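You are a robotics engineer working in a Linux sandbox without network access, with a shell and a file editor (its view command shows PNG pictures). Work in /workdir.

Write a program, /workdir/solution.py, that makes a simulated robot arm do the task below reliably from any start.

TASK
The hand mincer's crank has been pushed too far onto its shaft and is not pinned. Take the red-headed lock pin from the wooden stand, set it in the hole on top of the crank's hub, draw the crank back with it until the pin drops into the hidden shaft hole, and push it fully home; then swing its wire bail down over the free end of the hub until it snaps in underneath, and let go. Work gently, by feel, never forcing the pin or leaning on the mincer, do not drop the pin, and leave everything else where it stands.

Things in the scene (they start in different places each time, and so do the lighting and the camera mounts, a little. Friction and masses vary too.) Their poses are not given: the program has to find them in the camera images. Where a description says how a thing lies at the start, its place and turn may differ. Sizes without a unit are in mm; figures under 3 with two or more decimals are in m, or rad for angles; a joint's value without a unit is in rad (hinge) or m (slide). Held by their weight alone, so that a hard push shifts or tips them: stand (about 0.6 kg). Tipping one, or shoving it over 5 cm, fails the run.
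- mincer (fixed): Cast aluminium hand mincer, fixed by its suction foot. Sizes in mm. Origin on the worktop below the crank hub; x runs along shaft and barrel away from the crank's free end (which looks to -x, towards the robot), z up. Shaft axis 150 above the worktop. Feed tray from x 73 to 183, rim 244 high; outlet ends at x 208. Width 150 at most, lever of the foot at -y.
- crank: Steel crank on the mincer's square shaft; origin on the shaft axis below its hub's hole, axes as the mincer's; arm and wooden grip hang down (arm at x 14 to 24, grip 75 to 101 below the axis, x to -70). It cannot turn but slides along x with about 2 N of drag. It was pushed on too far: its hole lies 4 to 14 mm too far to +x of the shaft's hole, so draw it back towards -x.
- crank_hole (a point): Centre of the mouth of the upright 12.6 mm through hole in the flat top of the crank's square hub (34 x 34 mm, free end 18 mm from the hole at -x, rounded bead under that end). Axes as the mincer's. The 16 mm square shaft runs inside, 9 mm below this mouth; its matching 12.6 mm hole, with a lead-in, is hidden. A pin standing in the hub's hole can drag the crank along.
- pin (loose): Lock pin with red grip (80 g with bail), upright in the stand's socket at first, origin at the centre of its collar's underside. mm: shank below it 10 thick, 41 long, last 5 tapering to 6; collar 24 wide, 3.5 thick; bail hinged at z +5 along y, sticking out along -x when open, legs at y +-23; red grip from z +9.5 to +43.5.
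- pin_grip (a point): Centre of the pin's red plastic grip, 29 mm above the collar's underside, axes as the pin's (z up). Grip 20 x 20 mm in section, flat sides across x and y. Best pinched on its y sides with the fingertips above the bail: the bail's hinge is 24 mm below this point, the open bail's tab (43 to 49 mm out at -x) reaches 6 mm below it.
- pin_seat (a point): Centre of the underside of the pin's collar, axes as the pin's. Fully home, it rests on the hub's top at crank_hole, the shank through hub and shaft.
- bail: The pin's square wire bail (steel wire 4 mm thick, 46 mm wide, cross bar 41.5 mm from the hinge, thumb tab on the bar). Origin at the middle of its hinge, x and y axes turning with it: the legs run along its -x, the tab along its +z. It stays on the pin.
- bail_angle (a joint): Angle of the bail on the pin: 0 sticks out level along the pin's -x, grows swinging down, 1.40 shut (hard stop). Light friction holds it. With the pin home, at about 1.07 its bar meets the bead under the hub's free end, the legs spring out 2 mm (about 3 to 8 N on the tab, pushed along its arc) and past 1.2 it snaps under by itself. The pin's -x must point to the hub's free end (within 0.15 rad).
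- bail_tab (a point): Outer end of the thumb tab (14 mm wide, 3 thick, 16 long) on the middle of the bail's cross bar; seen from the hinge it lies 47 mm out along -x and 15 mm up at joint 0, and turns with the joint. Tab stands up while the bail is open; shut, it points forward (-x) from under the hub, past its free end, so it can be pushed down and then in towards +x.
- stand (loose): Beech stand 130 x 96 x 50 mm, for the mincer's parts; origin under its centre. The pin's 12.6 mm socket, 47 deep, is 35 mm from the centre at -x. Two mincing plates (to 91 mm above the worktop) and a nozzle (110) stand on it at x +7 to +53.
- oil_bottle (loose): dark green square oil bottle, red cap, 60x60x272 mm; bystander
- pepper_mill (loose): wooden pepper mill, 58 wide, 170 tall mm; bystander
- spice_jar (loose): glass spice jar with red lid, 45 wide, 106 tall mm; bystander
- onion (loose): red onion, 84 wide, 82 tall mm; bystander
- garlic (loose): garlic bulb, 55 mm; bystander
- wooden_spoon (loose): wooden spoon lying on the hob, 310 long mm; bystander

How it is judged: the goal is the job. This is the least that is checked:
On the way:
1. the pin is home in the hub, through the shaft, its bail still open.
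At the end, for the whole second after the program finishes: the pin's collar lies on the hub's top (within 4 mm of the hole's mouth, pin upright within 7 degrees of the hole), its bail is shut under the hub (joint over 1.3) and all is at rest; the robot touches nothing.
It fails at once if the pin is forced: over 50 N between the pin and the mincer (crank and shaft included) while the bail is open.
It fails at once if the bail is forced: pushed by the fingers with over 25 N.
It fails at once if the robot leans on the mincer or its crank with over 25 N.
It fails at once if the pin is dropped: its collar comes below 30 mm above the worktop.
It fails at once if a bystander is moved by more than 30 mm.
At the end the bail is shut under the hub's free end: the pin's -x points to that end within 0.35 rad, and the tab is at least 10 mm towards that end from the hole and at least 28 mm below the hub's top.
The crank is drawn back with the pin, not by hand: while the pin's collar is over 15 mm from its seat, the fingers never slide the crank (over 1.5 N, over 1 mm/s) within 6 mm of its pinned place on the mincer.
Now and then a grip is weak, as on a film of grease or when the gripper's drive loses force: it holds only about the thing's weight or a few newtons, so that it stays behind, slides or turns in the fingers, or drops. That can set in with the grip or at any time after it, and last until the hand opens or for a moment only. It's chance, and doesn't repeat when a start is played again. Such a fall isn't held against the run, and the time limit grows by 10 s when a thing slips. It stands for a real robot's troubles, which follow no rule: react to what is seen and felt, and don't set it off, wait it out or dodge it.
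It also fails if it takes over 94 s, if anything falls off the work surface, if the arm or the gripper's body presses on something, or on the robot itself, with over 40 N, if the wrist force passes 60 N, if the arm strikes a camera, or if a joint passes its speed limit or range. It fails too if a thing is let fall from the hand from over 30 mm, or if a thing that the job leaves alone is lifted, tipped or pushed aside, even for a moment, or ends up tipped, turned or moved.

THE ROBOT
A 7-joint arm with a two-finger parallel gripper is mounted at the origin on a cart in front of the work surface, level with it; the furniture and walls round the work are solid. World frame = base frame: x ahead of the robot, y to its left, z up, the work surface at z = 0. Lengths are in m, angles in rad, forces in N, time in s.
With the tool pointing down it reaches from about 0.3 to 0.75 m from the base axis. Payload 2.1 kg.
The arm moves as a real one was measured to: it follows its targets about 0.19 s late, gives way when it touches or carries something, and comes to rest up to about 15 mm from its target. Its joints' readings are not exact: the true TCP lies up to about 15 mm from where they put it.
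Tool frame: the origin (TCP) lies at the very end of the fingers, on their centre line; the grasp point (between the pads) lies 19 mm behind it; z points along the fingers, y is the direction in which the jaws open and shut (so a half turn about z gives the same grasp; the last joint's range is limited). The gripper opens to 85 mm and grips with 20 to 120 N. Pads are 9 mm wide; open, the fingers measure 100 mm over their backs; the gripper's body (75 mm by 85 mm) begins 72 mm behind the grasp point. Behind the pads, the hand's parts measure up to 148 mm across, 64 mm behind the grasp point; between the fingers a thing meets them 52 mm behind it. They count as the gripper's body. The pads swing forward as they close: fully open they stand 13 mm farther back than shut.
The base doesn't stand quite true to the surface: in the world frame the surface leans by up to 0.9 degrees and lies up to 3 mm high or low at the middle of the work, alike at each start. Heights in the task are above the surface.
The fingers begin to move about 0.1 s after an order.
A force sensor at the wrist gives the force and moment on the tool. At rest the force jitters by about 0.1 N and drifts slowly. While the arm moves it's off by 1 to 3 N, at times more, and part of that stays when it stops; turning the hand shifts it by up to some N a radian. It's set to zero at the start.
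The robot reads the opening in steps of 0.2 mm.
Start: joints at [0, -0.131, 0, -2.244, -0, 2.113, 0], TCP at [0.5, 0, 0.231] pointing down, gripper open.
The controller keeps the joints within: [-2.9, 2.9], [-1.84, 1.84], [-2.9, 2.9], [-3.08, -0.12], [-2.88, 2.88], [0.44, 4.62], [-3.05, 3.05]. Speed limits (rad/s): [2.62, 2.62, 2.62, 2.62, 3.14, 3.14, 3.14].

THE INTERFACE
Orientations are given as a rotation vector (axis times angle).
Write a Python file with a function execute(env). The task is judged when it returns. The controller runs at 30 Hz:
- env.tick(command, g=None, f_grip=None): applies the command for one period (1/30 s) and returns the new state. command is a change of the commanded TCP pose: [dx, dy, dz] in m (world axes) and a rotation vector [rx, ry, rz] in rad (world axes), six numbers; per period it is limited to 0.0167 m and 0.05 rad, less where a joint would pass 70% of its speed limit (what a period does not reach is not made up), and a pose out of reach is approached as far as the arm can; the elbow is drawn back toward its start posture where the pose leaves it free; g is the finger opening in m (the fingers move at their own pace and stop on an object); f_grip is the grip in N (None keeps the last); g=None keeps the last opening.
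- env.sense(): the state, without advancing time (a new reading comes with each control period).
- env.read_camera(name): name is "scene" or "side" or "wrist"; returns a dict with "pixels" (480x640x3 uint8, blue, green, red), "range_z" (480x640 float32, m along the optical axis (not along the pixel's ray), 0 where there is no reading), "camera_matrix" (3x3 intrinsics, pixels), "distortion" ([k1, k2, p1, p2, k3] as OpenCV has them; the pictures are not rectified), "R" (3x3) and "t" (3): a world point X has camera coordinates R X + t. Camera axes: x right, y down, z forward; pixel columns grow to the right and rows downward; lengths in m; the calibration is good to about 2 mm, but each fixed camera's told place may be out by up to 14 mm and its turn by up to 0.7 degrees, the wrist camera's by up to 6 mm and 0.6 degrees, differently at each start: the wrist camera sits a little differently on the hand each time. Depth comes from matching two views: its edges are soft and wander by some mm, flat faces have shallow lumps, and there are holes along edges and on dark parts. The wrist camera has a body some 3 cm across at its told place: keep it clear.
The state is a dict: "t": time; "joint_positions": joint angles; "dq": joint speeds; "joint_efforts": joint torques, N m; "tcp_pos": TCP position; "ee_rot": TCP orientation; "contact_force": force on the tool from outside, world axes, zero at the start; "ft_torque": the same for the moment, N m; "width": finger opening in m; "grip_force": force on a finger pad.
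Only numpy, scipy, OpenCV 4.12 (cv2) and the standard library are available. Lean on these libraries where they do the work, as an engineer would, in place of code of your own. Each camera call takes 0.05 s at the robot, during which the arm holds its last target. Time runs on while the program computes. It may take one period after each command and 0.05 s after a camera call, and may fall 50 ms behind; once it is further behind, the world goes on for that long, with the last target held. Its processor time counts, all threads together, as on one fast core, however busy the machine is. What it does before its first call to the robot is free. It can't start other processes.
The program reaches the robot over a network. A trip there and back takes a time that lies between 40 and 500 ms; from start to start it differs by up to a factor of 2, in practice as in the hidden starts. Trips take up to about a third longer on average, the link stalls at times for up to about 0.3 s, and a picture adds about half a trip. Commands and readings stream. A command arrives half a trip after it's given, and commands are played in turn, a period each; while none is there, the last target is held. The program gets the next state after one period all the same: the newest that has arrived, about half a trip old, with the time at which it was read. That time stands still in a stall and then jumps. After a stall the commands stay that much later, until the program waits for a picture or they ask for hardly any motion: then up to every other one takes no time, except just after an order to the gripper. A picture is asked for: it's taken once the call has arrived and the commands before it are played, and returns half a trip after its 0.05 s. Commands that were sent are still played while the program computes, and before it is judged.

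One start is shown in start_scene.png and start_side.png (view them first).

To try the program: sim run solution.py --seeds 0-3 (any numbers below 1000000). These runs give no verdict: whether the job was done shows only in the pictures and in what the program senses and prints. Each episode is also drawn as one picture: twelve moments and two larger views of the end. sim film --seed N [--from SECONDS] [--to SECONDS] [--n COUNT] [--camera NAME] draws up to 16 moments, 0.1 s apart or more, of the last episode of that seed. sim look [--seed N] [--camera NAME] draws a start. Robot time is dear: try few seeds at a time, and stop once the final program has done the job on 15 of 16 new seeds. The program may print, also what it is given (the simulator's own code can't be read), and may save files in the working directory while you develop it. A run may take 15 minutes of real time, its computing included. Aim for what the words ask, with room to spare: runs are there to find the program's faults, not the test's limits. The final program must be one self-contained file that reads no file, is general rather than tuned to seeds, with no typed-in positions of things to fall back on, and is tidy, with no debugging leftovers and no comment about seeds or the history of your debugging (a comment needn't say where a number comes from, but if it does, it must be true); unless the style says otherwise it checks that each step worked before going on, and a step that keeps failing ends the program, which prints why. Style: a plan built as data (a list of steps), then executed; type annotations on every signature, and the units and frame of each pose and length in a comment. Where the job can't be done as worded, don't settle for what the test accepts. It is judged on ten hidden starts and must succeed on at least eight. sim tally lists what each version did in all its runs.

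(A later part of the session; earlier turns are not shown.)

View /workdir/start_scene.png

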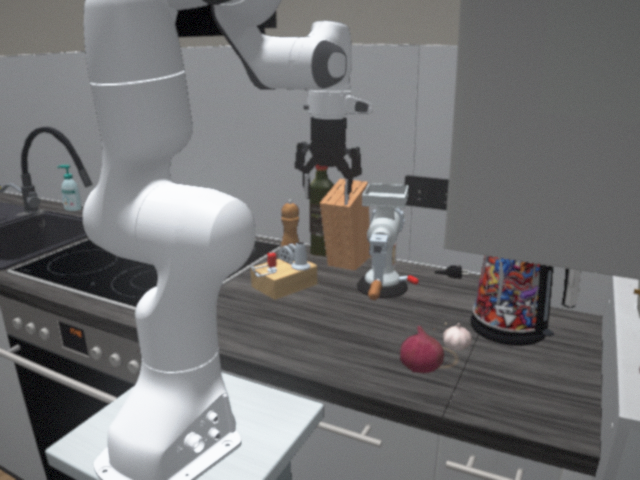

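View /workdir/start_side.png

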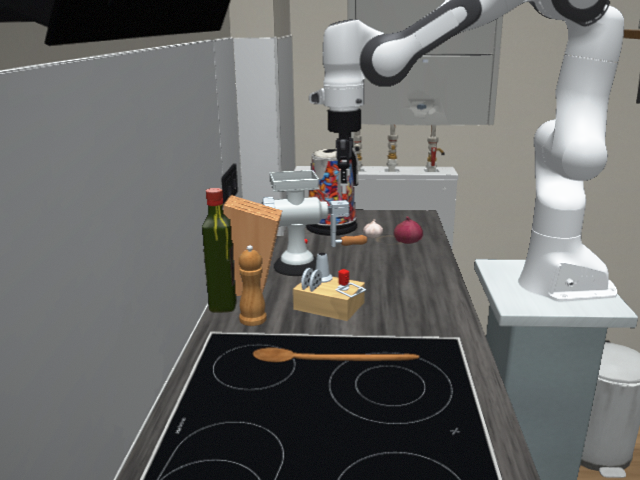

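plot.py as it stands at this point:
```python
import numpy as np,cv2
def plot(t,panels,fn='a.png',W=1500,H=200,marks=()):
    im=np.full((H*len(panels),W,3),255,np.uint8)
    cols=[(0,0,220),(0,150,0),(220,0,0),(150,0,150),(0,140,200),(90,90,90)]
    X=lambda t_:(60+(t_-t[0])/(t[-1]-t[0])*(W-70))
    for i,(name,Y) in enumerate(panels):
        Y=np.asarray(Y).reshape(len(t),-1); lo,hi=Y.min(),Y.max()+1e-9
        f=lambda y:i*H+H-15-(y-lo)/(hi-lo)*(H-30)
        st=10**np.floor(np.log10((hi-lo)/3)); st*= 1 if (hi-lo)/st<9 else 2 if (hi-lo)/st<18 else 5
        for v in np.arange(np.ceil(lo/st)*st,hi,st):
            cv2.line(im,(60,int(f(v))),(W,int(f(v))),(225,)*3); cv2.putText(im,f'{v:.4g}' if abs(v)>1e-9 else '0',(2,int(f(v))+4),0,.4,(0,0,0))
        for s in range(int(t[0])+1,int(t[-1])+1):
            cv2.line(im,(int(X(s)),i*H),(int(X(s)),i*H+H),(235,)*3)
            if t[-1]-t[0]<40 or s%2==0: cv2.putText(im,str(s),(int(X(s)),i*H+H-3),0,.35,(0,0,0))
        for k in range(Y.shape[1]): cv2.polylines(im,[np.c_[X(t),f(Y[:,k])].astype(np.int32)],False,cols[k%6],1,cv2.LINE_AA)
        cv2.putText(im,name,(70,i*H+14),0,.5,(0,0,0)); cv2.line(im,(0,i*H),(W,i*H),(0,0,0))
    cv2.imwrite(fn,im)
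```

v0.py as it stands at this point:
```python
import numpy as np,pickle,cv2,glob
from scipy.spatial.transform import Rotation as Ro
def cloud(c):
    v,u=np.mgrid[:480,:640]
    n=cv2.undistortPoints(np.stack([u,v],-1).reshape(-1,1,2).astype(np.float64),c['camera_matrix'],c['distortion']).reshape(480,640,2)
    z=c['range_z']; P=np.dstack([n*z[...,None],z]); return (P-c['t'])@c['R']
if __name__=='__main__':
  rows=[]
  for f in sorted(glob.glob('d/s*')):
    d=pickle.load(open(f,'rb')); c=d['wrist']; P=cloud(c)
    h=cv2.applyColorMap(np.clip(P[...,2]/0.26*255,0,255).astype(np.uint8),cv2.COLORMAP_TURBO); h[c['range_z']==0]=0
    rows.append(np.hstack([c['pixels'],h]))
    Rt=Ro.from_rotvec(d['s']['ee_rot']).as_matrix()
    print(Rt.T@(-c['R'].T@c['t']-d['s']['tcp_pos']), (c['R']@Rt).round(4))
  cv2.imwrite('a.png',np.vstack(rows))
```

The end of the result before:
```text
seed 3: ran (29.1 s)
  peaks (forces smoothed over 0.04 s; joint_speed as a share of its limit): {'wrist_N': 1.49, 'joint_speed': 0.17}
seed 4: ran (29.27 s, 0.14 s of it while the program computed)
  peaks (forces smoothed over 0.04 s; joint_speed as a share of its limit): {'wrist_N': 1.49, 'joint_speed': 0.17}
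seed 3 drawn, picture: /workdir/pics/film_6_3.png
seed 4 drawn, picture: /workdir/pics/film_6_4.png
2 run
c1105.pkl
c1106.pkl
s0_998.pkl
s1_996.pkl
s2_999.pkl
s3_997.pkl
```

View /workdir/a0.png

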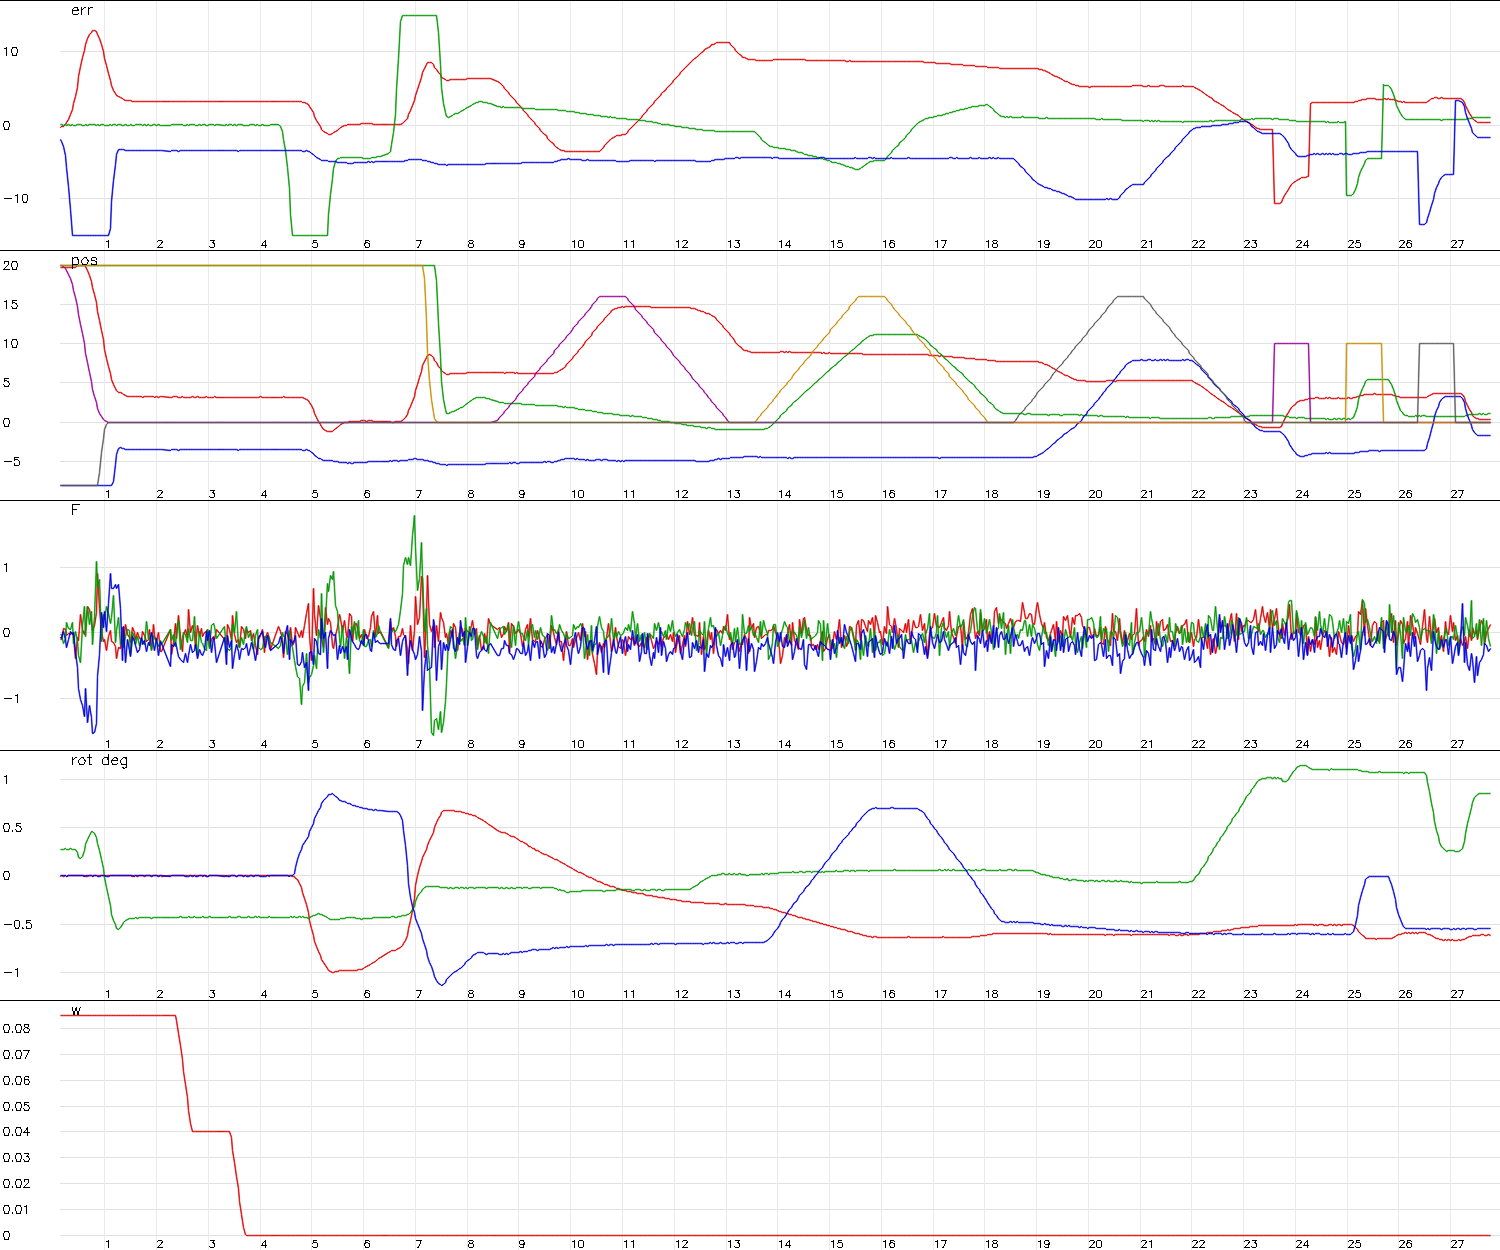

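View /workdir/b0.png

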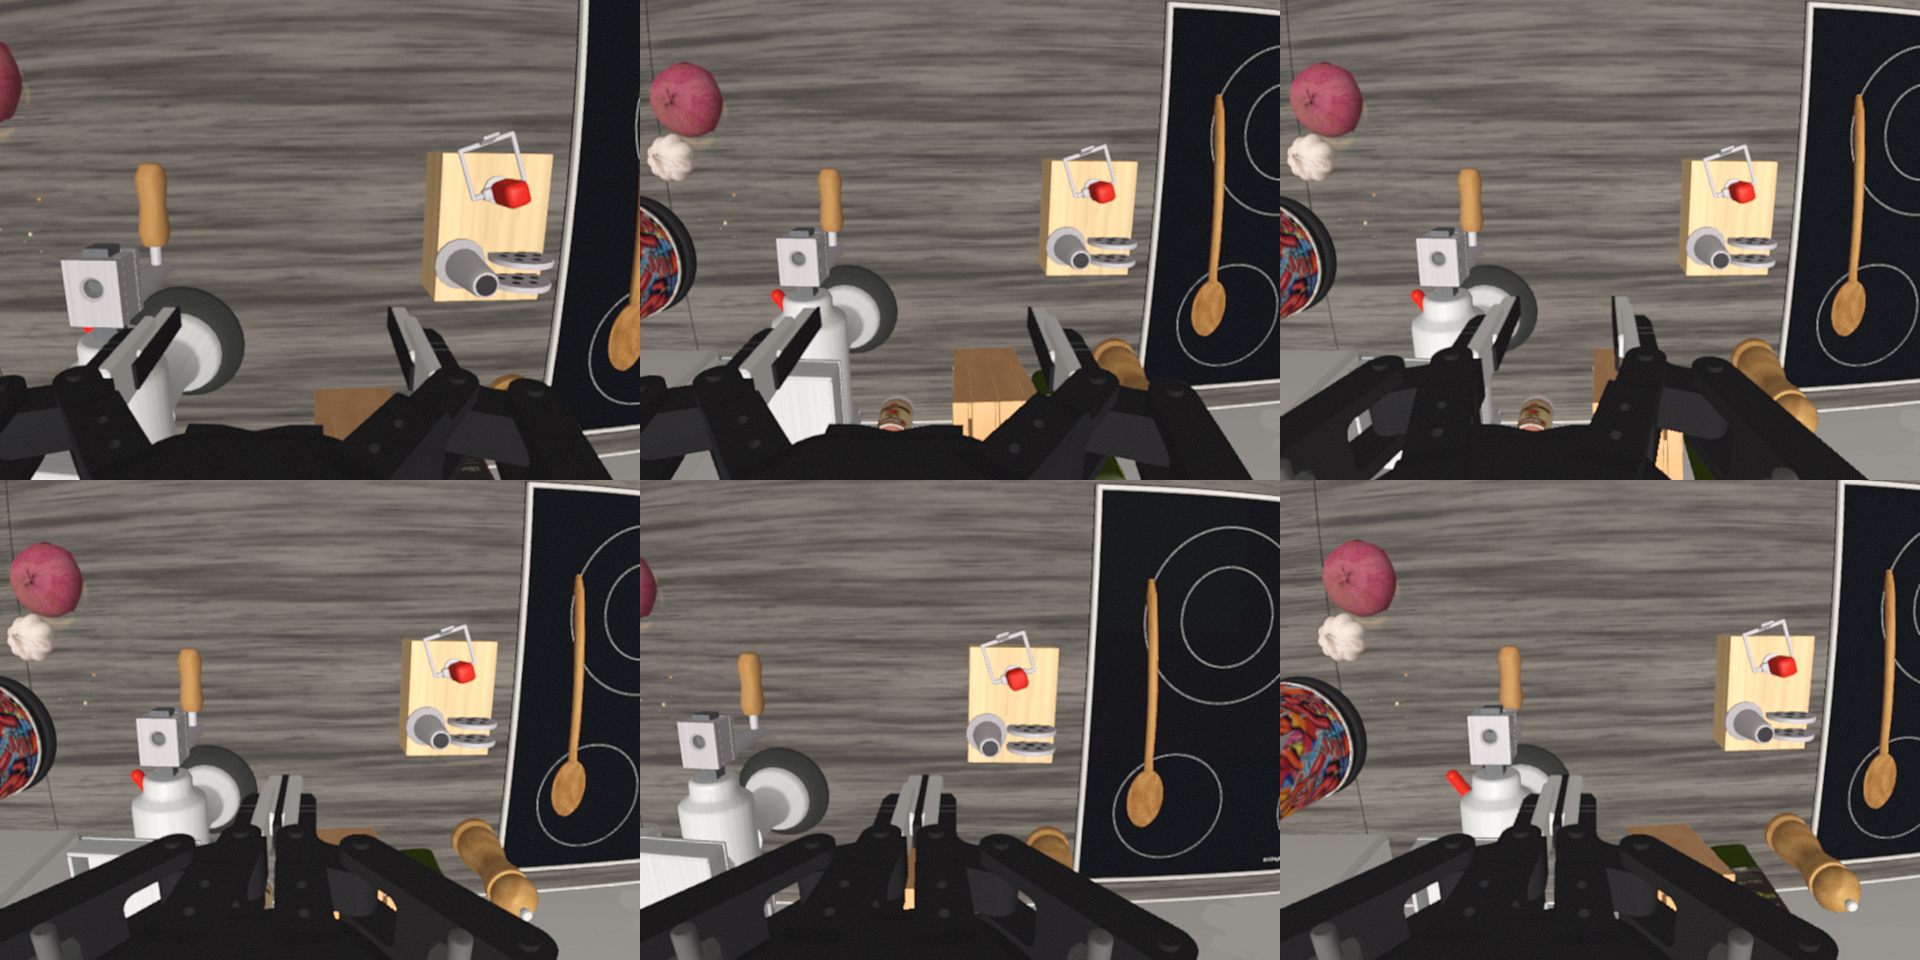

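```bash
cd /workdir; cat > kin.py <<'E'
import numpy as np
from scipy.spatial.transform import Rotation as Ro
DH=[(0,.333,0),(0,0,-np.pi/2),(0,.316,np.pi/2),(.0825,0,np.pi/2),(-.0825,.384,-np.pi/2),(0,0,np.pi/2),(.088,0,np.pi/2)]
def fk(q,L=0.107):
    T=np.eye(4); ax=[];o=[]
    for (a,d,al),th in zip(DH,q):
        c,s,ca,sa=np.cos(th),np.sin(th),np.cos(al),np.sin(al)
        T=T@np.array([[c,-s,0,a],[s*ca,c*ca,-sa,-d*sa],[s*sa,c*sa,ca,d*ca],[0,0,0,1]]); ax.append(T[:3,2]);o.append(T[:3,3])
    p=T[:3,3]+L*T[:3,2]; ax=np.array(ax)
    return p,T[:3,:3],np.vstack([np.cross(ax,p-np.array(o)).T,ax.T])
E
cat > v2.py <<'E'
import pickle,glob,numpy as np,cv2
from plot import plot
from kin import *
log,pics=pickle.load(open('d/c1105.pkl','rb'))
for i in (0,200,400):
    s=log[i][1]; p,R,J=fk(s['joint_positions'],0); print(R.T@(s['tcp_pos']-p), Ro.from_matrix(R.T@Ro.from_rotvec(s['ee_rot']).as_matrix()).as_rotvec())
L=(R.T@(s['tcp_pos']-p))[2]
t=np.array([s['t'] for c,s in log]); q=np.array([s['joint_positions'] for c,s in log]); tau=np.array([s['joint_efforts'] for c,s in log])
E=[]
for c,s in log:
    e=np.r_[c-s['tcp_pos'],(Ro.from_rotvec([np.pi,0,0])*Ro.from_rotvec(s['ee_rot']).inv()).as_rotvec()]
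    E.append(np.linalg.pinv(fk(s['joint_positions'],L)[2])@e)
E=np.array(E); k=t>7.5
plot(t[k],[('q246',(q-q[-1])[k][:,1::2]*1e3),('e246',E[k][:,1::2]*1e3),('tau246',(tau-tau[-1])[k][:,1::2]),('q1357',(q-q[-1])[k][:,::2]*1e3),('e1357',E[k][:,::2]*1e3),('tau',(tau-tau[-1])[k][:,::2])],H=230)
print(np.diff(t).round(3)[250:400])
E
python3 v2.py
```

View /workdir/a.png

```text
[-5.25765753e-17 -7.13504333e-16  2.98426000e-01] [ 1.66096965e-15 -7.60923132e-17 -9.38269854e-18]
[-6.65461113e-17 -6.47856359e-16  2.98426000e-01] [ 1.56166785e-15 -5.86548593e-17 -1.05136580e-16]
[-2.53437817e-17 -6.44356079e-16  2.98426000e-01] [ 1.30651578e-15  7.46482024e-17 -8.43422793e-17]
[0.033 0.033 0.033 0.033 0.033 0.033 0.033 0.033 0.033 0.033 0.033 0.033
 0.033 0.033 0.033 0.033 0.033 0.033 0.033 0.033 0.033 0.033 0.033 0.033
 0.033 0.033 0.033 0.033 0.033 0.033 0.033 0.033 0.033 0.033 0.033 0.033
 0.033 0.033 0.033 0.033 0.033 0.033 0.033 0.033 0.033 0.033 0.033 0.033
 0.033 0.033 0.033 0.033 0.033 0.033 0.033 0.033 0.033 0.033 0.033 0.033
 0.033 0.033 0.033 0.033 0.033 0.033 0.033 0.033 0.033 0.033 0.033 0.033
 0.033 0.033 0.033 0.033 0.033 0.033 0.033 0.033 0.033 0.033 0.033 0.033
 0.033 0.033 0.033 0.033 0.033 0.033 0.033 0.033 0.033 0.033 0.033 0.033
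 0.033 0.033 0.033 0.033 0.033 0.033 0.033 0.033 0.033 0.033 0.033 0.033
 0.033 0.033 0.033 0.033 0.033 0.033 0.033 0.033 0.033 0.033 0.033 0.033
 0.033 0.033 0.033 0.033 0.033 0.033 0.033 0.033 0.033 0.033 0.033 0.033
 0.033 0.033 0.033 0.033 0.033 0.033 0.033 0.033 0.033 0.033 0.033 0.033
 0.033 0.033 0.033 0.033 0.033 0.033]
```

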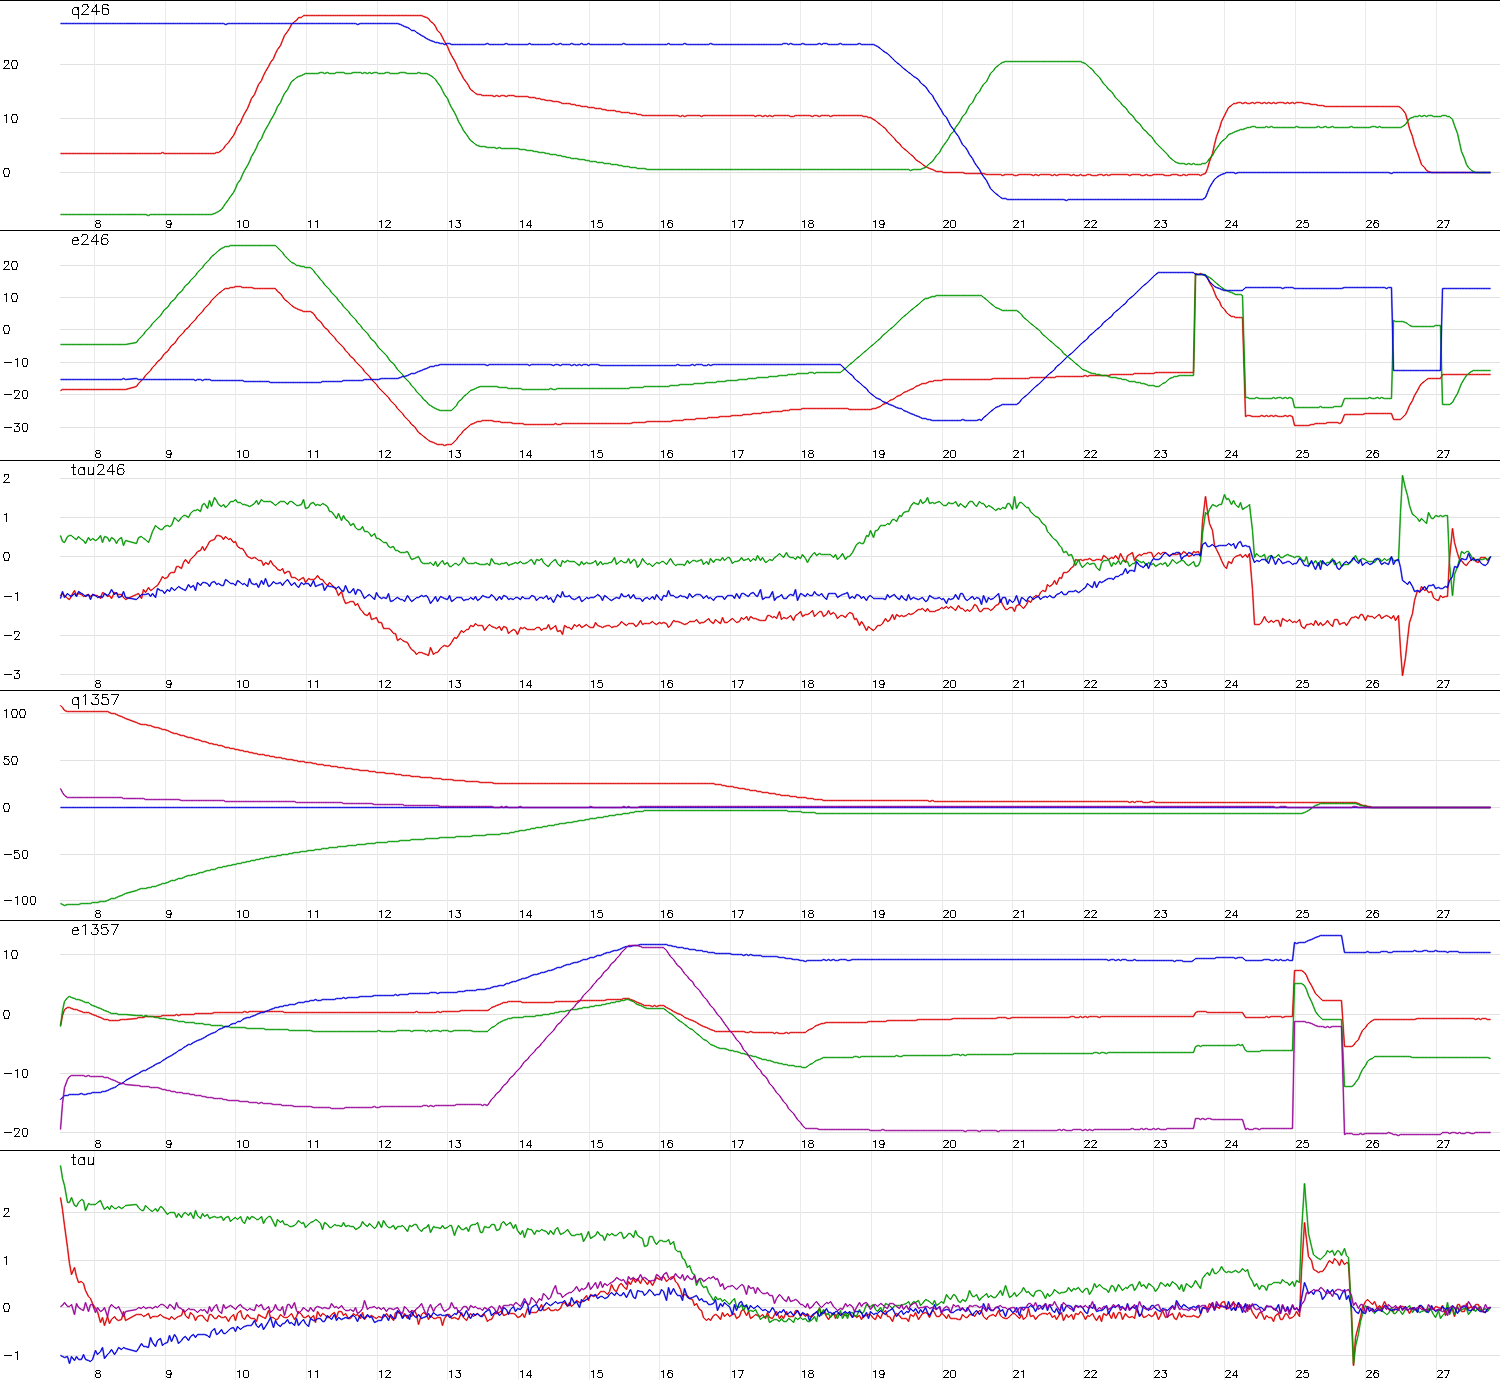

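```bash
cd /workdir; cat > v3.py <<'E'
import pickle,glob,numpy as np,cv2
from plot import plot
from kin import *
np.set_printoptions(precision=3,suppress=True,linewidth=150)
L=.298426
for f in ['d/c1105.pkl','d/c1106.pkl']:
  log,pics=pickle.load(open(f,'rb'))
  t=np.array([s['t'] for c,s in log]); q=np.array([s['joint_positions'] for c,s in log]); tau=np.array([s['joint_efforts'] for c,s in log]);dq=np.array([s['dq'] for c,s in log])
  C=np.array([c for c,s in log])
  for dl in (1,2,3,4,5):
    E=[];A=[];b=[];Ks=[]
    idx=[i for i in range(len(t)) if t[i]>8.5]
    for i in idx:
        s=log[i][1]
        e=np.r_[C[i-dl]-s['tcp_pos'],(Ro.from_rotvec([np.pi,0,0])*Ro.from_rotvec(s['ee_rot']).inv()).as_rotvec()]
        eq=np.linalg.pinv(fk(q[i],L)[2])@e; J=fk(q[i],.107)[2]
        Ks.append((J.T@np.diag([400]*3+[15]*3)@J+np.diag([40,30,50,25,35,25,10]))@eq)
        for k,j in enumerate((1,3,5)):
            r=np.zeros(2+3+12+2+3); r[0]=(J[:3].T@J[:3]@eq)[j]; r[1]=(J[3:].T@J[3:]@eq)[j]; r[2+k]=eq[j]; r[5+4*k:9+4*k]=np.r_[1,q[i,1::2]-q[-1,1::2]]
            r[17]=-(J[:3].T@J[:3]@dq[i])[j]; r[18]=-(J[3:].T@J[3:]@dq[i])[j]; r[19+k]=-dq[i,j]
            A.append(r); b.append(tau[i,j])
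    A=np.array(A);b=np.array(b);x=np.linalg.lstsq(A,b,rcond=None)[0]; print(dl,x[:5],x[17:],(A@x-b).std())
    if dl==3: K3=np.array(Ks)
  plot(t[idx],[(f'j{j+1}',np.c_[K3[:,j],np.clip(dq[idx,j]*30,-1,1)]) for j in range(7)],f'a{f[6]}.png',H=170)
E
python3 v3.py
```

View /workdir/a5.png

```text
1 [212.045 206.268  38.609  27.682  15.039] [-31.17    5.067  10.412   4.201  -1.424] 0.1750335610345209
2 [263.979 148.355  36.557  27.434  18.186] [-11.498   3.984   9.356   4.625  -0.04 ] 0.14339971490434186
3 [344.084  71.854  33.01   26.02   23.503] [20.78   1.958  7.458  4.471  2.462] 0.0845402457787549
4 [399.418  11.346  30.139  24.369  24.572] [32.592  2.731  6.231  3.568  2.186] 0.0869375841042515
5 [345.806  34.422  33.134  25.549  20.687] [-10.511   5.835   8.198   2.501  -1.366] 0.15527115288616858
1 [214.632 177.197  38.507  27.525  15.   ] [-30.809   4.799  10.833   4.895  -2.752] 0.17281632589372306
2 [265.763 122.579  36.588  27.159  17.88 ] [-11.555   3.746   9.909   5.126  -1.493] 0.14196179463423028
3 [344.167  48.387  32.977  25.824  22.14 ] [18.315  2.23   7.964  5.063  0.415] 0.0856963770501972
4 [396.13   -9.319  30.28   24.322  23.019] [28.645  2.949  6.779  4.195  0.085] 0.08878534359550382
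5 [340.903  15.094  33.428  25.37   18.913] [-15.163   6.165   8.838   2.842  -3.51 ] 0.1560986739337864
```

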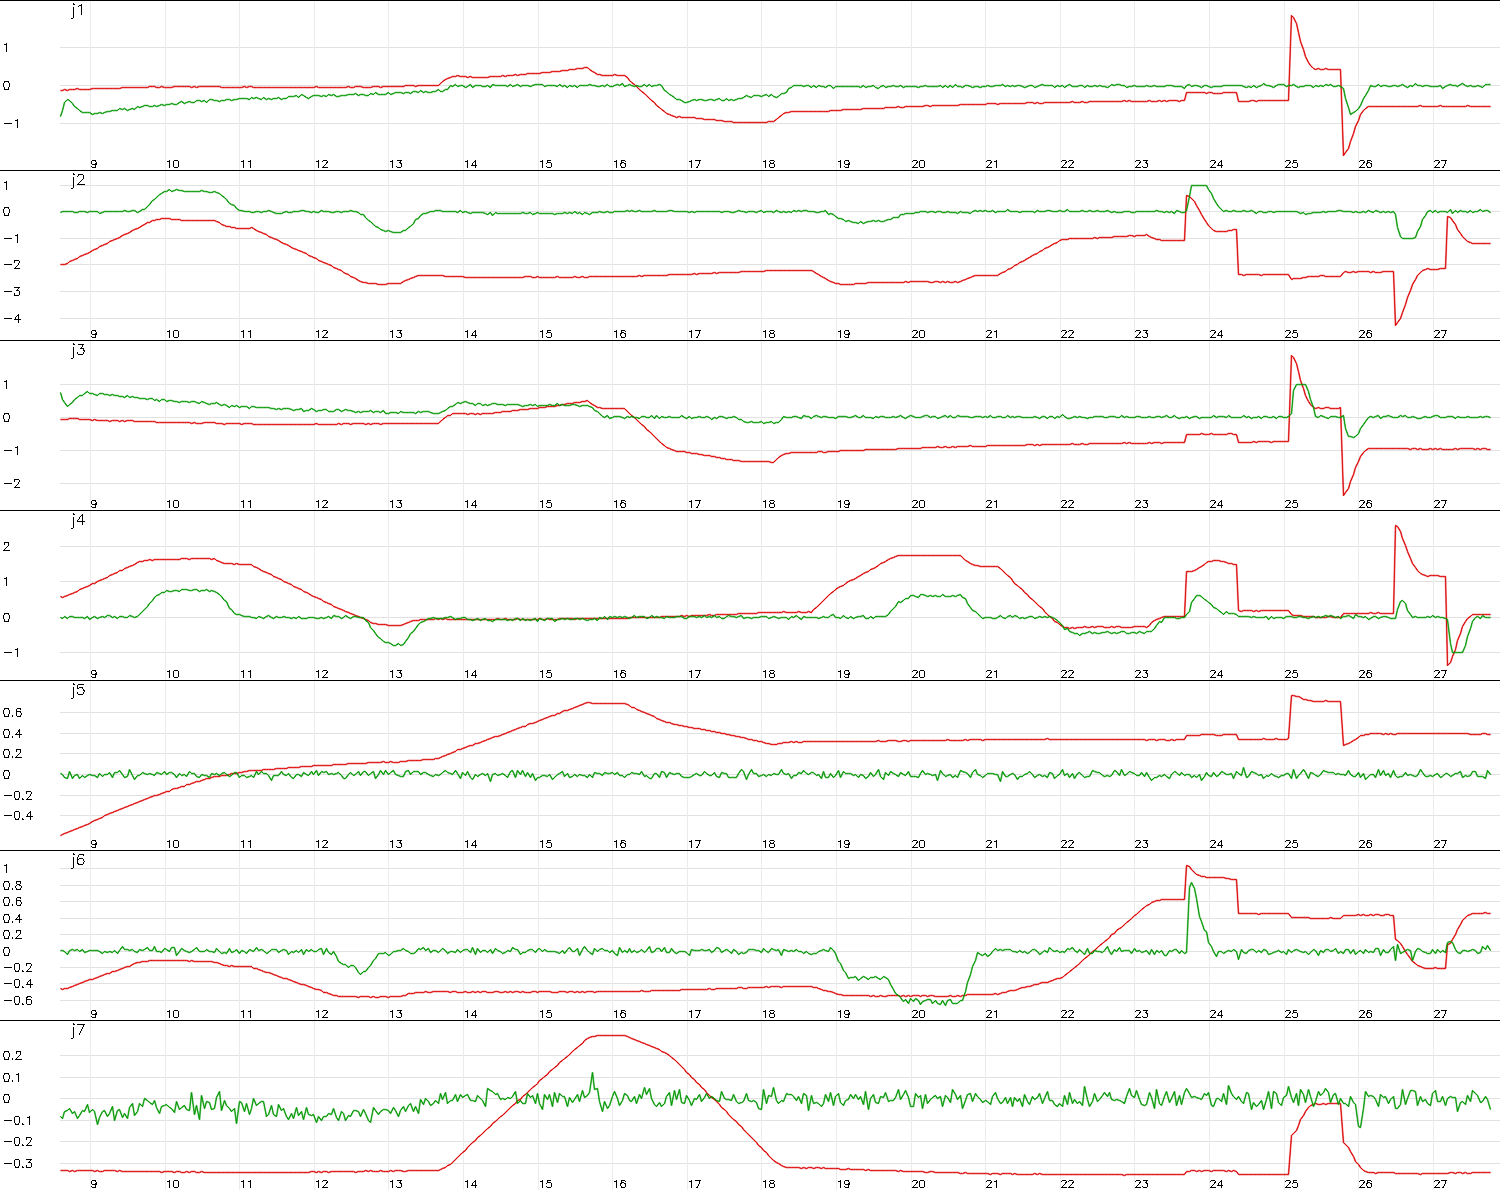

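```bash
cd /workdir; cat > v4.py <<'E'
import pickle,glob,numpy as np,cv2
from v0 import cloud
from scipy.spatial.transform import Rotation as Ro
np.set_printoptions(precision=2,suppress=True,linewidth=150)
pics=[]
for f in sorted(glob.glob('d/s*')):
    d=pickle.load(open(f,'rb')); pics.append((d['wrist'],d['s']))
for f in sorted(glob.glob('d/c*')): pics+=pickle.load(open(f,'rb'))[1]
rows=[]
for c,s in pics:
    P=cloud(c); ok=c['range_z']>0; m=ok&(abs(P[...,2])<0.025)&(P[...,1]<.25)
    for th in (.01,.004,.003):
        x=np.linalg.lstsq(np.c_[P[m][:,:2],np.ones(m.sum())],P[m][:,2],rcond=None)[0]; H=P[...,2]-P[...,:2]@x[:2]-x[2]; m=ok&(abs(H)<th)&(P[...,1]<.25)
    out=[]
    for h in (.05,.0935,.167):
        hh=H[ok&(abs(H-h)<.005)]; b=np.histogram(hh,20); out.append(b[1][b[0].argmax()]*1e3+.25)
    print(np.degrees(x[:2]),(x@[.5,0,1])*1e3,H[m].std()*1e3,np.array(out))
    if len(rows)<6: rows.append(cv2.applyColorMap(np.clip(H/.003*128+128,0,255).astype(np.uint8),cv2.COLORMAP_TURBO))
cv2.imwrite('a.png',np.vstack([np.hstack(rows[:3]),np.hstack(rows[3:])]))
z=lambda im:cv2.resize(im,None,fx=5,fy=5,interpolation=cv2.INTER_CUBIC)
def dp(c,sl): 
    h=cv2.applyColorMap(np.clip((c['range_z'][sl]-.15)/.06*255,0,255).astype(np.uint8),cv2.COLORMAP_TURBO);h[c['range_z'][sl]==0]=0;return h
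R=[]
for i,sl in [(0,np.s_[300:360,140:210]),(0,np.s_[300:360,370:440]),(6,np.s_[285:345,310:380]),(8,np.s_[285:345,250:320]),(14,np.s_[285:345,250:320])]:
    c=pics[i][0]; R.append(np.vstack([z(c['pixels'][sl]),z(dp(c,sl))]))
R2=[z(pics[0][0]['pixels'][130:230,120:220]),z(pics[2][0]['pixels'][235:335,45:145]),z(pics[1][0]['pixels'][135:235,360:510])]
cv2.imwrite('b.png',np.vstack([np.hstack(R),np.hstack(R2)]))
E
python3 v4.py
```

View /workdir/a.png

View /workdir/b.png

```text
[ 2.02 -1.01] 7.201203997115046 0.8292606025810482 [ 49.75  93.75 166.76]
[ 2.05 -0.67] 5.621077555670725 0.8304112028881268 [ 50.25  93.24 167.25]
[ 2.06 -0.79] 6.838540686436556 0.8214593177647922 [ 50.25  93.73 167.25]
[ 1.89 -0.27] 4.304975258577027 0.8213433479899049 [ 50.25  93.25 166.75]
[ 2.06 -0.79] 6.838540686436556 0.8214593177647922 [ 50.25  93.73 167.25]
[ 2.07 -0.87] 7.094390414607618 0.9490928051091262 [ 50.25  92.25 167.25]
[ 2.06 -0.87] 7.089188063718001 0.9461377397455385 [ 50.25  90.75 167.26]
[ 2.06 -0.87] 7.085133319280616 0.9498306668534736 [ 50.25  89.75 167.26]
[ 2.17 -0.68] 8.65473842396615 0.9430403733344285 [ 50.25  93.26 167.25]
[ 2.   -0.95] 6.03744459036748 0.9465113520742124 [ 50.25  93.25 167.25]
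[ 2.09 -0.64] -0.4141961564253574 0.8284805815044934 [ 50.25  89.26 167.25]
[ 2.08 -0.72] -0.2138797648022807 0.958139248294529 [ 50.25  89.25 167.25]
[ 2.09 -0.73] -0.20655637231446408 0.9560185157903417 [ 50.25  89.75 167.25]
[ 2.09 -0.72] -0.1956901255652163 0.9596564223560766 [ 50.25  91.76 167.25]
[ 2.18 -0.52] 1.0972553113151353 0.9497694345775745 [ 50.25  94.25 166.76]
[ 2.04 -0.8 ] -1.1046870469389876 0.9607017874839704 [ 50.25  88.76 167.25]
```

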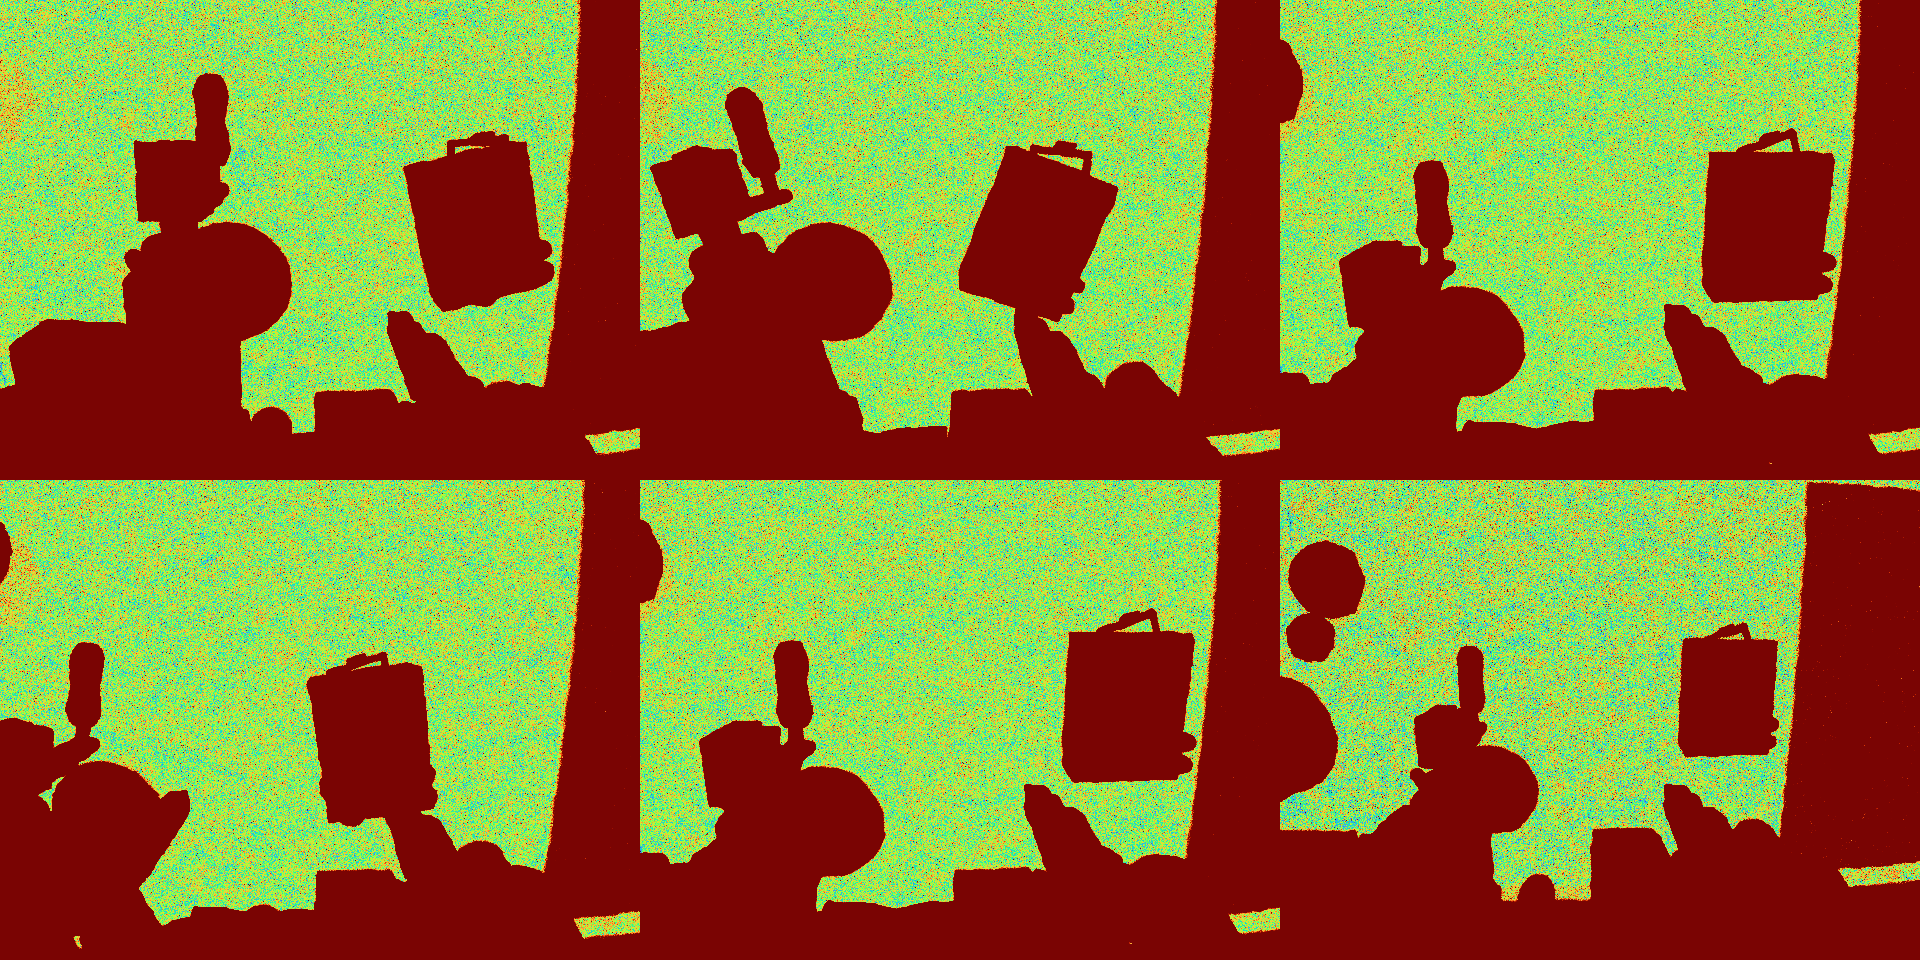

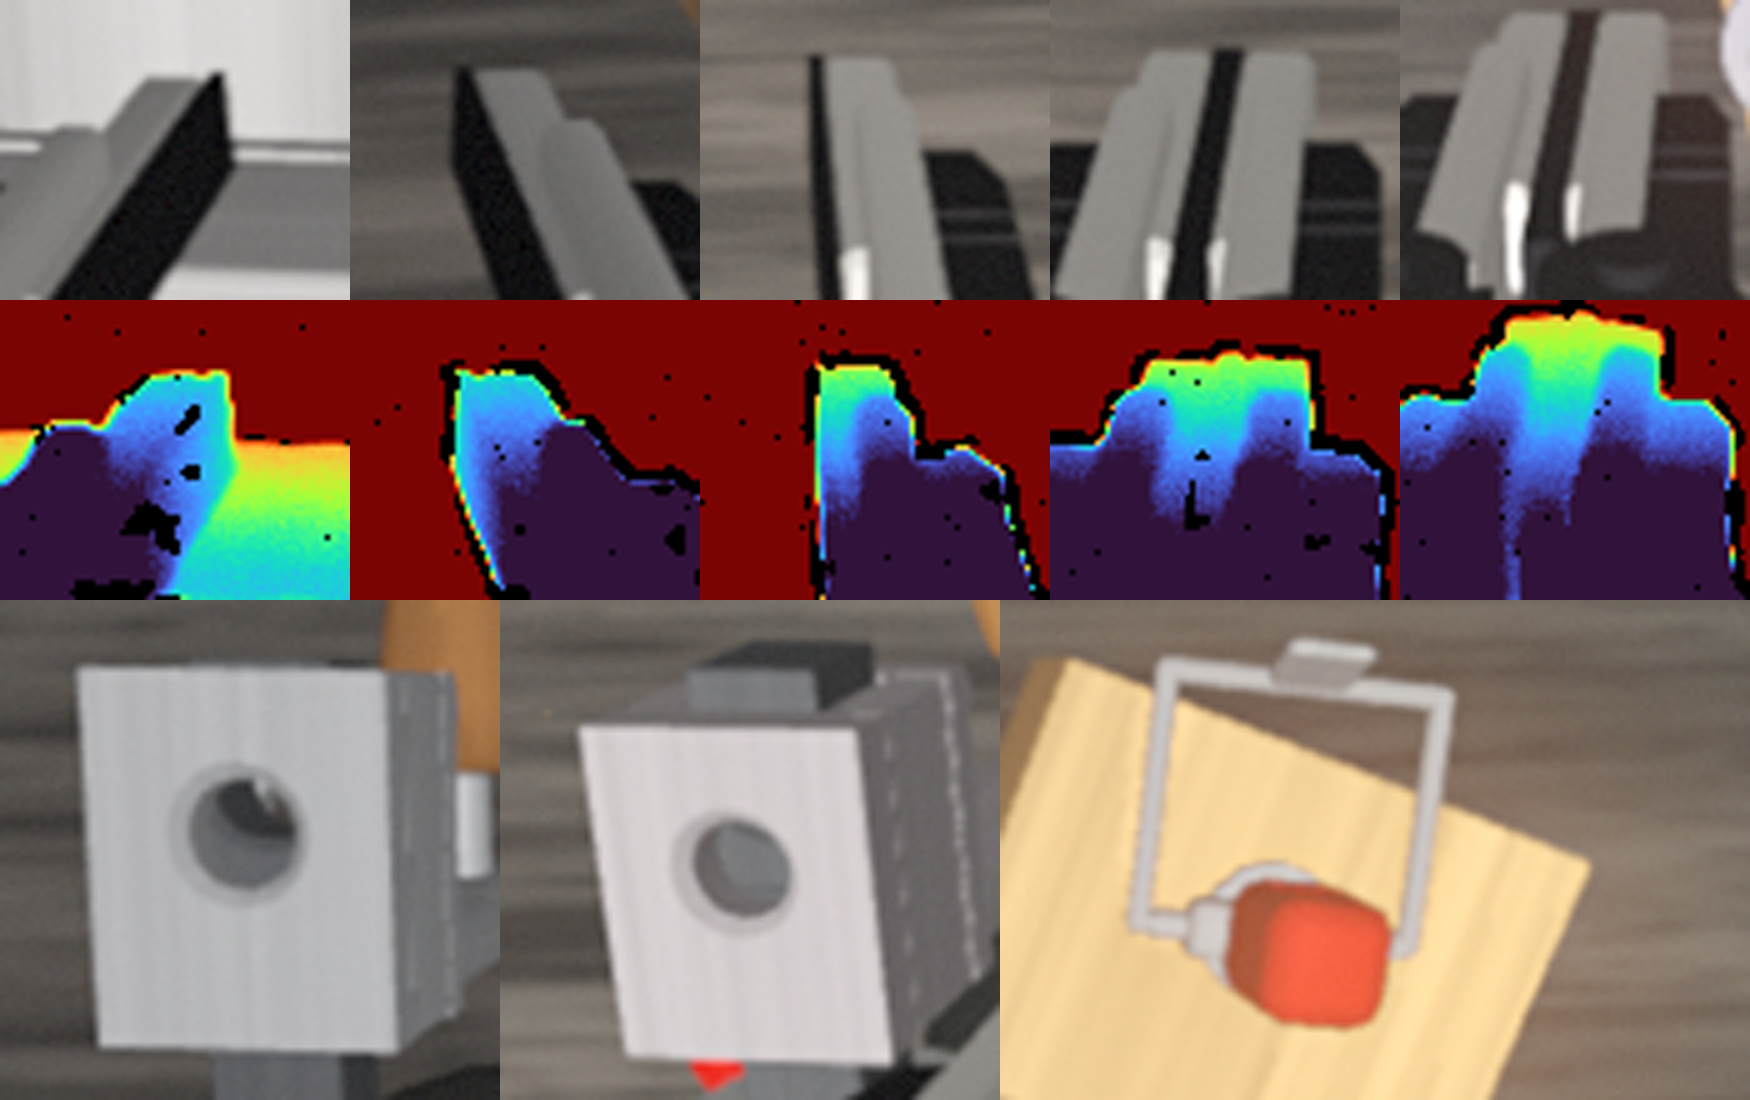

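```bash
cd /workdir; cat > v5.py <<'E'
import pickle,glob,numpy as np,cv2
from v0 import cloud
from scipy.spatial.transform import Rotation as Ro
np.set_printoptions(precision=1,suppress=True,linewidth=200)
for f in sorted(glob.glob('d/c*')):
  for c,s in pickle.load(open(f,'rb'))[1][3:4]:
    P=cloud(c); T=(P-s['tcp_pos'])@Ro.from_rotvec(s['ee_rot']).as_matrix()*1e3
    T=T[(c['range_z']>0)&(c['range_z']<.22)]
    print(f,'   ',np.arange(-16,17,2.))
    for z in range(12,-60,-4):
        print(f'{z:4d}',' '.join(f'{np.median(T[m,0]):6.1f}' if (m:=(abs(T[:,2]-z)<2)&(abs(T[:,1]-y)<1)).sum()>1 else '      ' for y in range(-16,17,2)))
E
python3 v5.py
```

```text
d/c1105.pkl     [-16. -14. -12. -10.  -8.  -6.  -4.  -2.   0.   2.   4.   6.   8.  10.  12.  14.  16.]
  12                                       8.8                         1.3                                                 
   8                                                                                                                       
   4                 15.2                                      -1.1   -1.3                                                 
   0                                       1.0          -2.8          -2.2                 14.7   32.7           5.6       
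  -4                         4.7          -2.2   -4.2   -4.3   -4.5   -4.2   -4.4   -4.4   -3.5                  3.6       
  -8                  8.2                 -4.2   -4.5   -4.6   -4.8   -4.8   -4.7   -4.9   -2.9                         1.9
 -12                                      -4.8   -5.1   -5.1   -4.4   -4.5   -4.7   -5.4          -1.3                     
 -16                  1.4          -1.5   -6.0   -6.8   -5.3   -4.5   -4.5   -4.8   -6.7   -5.8                            
 -20                               -6.4   -7.9   -8.3   -5.6   -4.7   -4.7   -5.9   -8.3                                   
 -24          -0.4                 -6.0   -9.0   -9.0   -6.3   -5.0   -5.1   -7.8   -9.4   -6.6   -6.0          -5.0       
 -28          -2.9    0.3   -6.8   -7.2   -9.2   -9.3   -6.5   -5.4   -5.1   -7.4   -9.6   -8.1   -7.5   -7.3   -6.3   -4.2
 -32                 -7.1   -7.3   -7.5   -9.4   -9.5   -6.1   -5.2   -5.0   -7.8   -9.6   -8.3   -7.7   -7.8   -7.1   -0.1
 -36           6.5   -7.8   -7.7   -7.9   -9.7   -9.7   -5.4   -5.0   -4.9   -8.1   -9.5   -8.4   -7.8   -7.6   -7.4   -2.4
 -40                 -7.6   -7.6   -7.7   -9.6   -9.6   -4.9   -5.0   -3.8   -4.2   -9.7   -8.5   -7.7   -7.6   -7.4   -1.2
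 -44                 -7.4   -7.4   -7.6   -9.2   -9.4   -6.0   -5.0   -3.0   -5.4   -9.6   -8.6   -7.7   -7.7   -7.2       
 -48                 -7.6   -7.7   -7.7   -9.1   -9.3   -7.3   -4.4   -1.1   -7.2   -9.8   -8.6   -7.5   -7.6   -7.0       
 -52                 -8.0   -8.4   -8.9   -9.6   -9.7   -7.8   -4.2   -2.7   -8.5   -9.8   -9.3   -8.2   -8.2   -7.6       
 -56   -4.5   -5.6  -10.2  -10.7  -11.2  -11.6  -10.7   -9.4   -4.4   -2.6   -9.1  -10.4  -10.2  -10.4   -9.7   -8.6   -7.5
d/c1106.pkl     [-16. -14. -12. -10.  -8.  -6.  -4.  -2.   0.   2.   4.   6.   8.  10.  12.  14.  16.]
  12                 18.1           5.7    1.8                                                                             
   8                 11.4                                             -4.3                                                 
   4                                      -1.9   -4.1   -4.3   -5.1   -4.5   -5.0   -5.1                                   
   0                  3.7                 -4.8   -5.3   -5.3   -5.8   -5.7   -5.6   -5.4          -0.8           0.2       
  -4                  7.9                 -6.0   -5.5   -5.6   -5.6   -5.6   -5.7   -5.8                 -0.9              
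  -8                  4.3                 -6.3   -7.2   -5.7   -5.6   -5.2   -5.9   -7.2                                   
 -12                                      -8.6   -8.9   -6.6   -5.8   -5.4   -6.1   -9.1   -7.4                            
 -16                 -1.1   -5.2          -9.2   -9.9   -6.3   -5.7   -5.5   -8.1   -9.9   -7.9          -6.5   -6.0   -3.4
 -20                 -6.3   -7.6   -7.8   -9.7  -10.1   -6.5   -5.8   -5.6   -9.2  -10.3   -8.4   -8.2   -8.0   -6.8       
 -24                 -8.0   -8.4   -8.3   -9.7  -10.0   -7.1   -5.7   -5.9   -8.3  -10.4   -9.0   -8.3   -8.4   -7.8   -3.7
 -28                 -8.0   -8.4   -8.2   -9.8   -9.9   -7.6   -5.7   -5.8   -7.2  -10.4   -9.1   -8.2   -8.4   -8.0       
 -32                 -8.0   -8.4   -8.4   -9.8  -10.0   -6.4   -5.7   -5.4   -4.9  -10.4   -9.4   -8.2   -8.4   -7.9   -4.1
 -36    2.3   -0.8   -8.4   -8.5   -8.7  -10.2  -10.3   -7.5   -5.7   -3.1   -5.8  -10.3   -9.1   -8.2   -8.2   -7.6       
 -40                 -8.4   -8.3   -8.6  -10.4  -10.5   -8.2   -5.8   -4.4   -6.7  -10.4   -8.8   -8.3   -8.3   -8.2       
 -44   -3.8          -8.7   -8.9   -9.5  -10.4  -10.4   -9.1   -4.8   -1.8   -8.2  -10.3   -9.7   -8.7   -9.3   -9.1       
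 -48          -9.3  -10.8  -10.8  -11.8  -11.2  -11.2   -9.8   -4.1   -1.9   -9.2  -10.5  -10.8  -11.1  -10.6  -10.7   -7.3
 -52   -7.5   -8.7  -12.0  -12.7  -13.4  -12.9  -12.9  -11.3   -8.4   -4.7  -11.4  -12.8  -12.7  -13.2  -13.1  -11.2   -9.2
 -56   -8.7  -10.1  -13.5  -13.8  -14.9  -14.5  -13.4  -13.0          -5.7  -13.2  -13.5  -14.5  -14.8  -13.5  -12.3   -9.9
```

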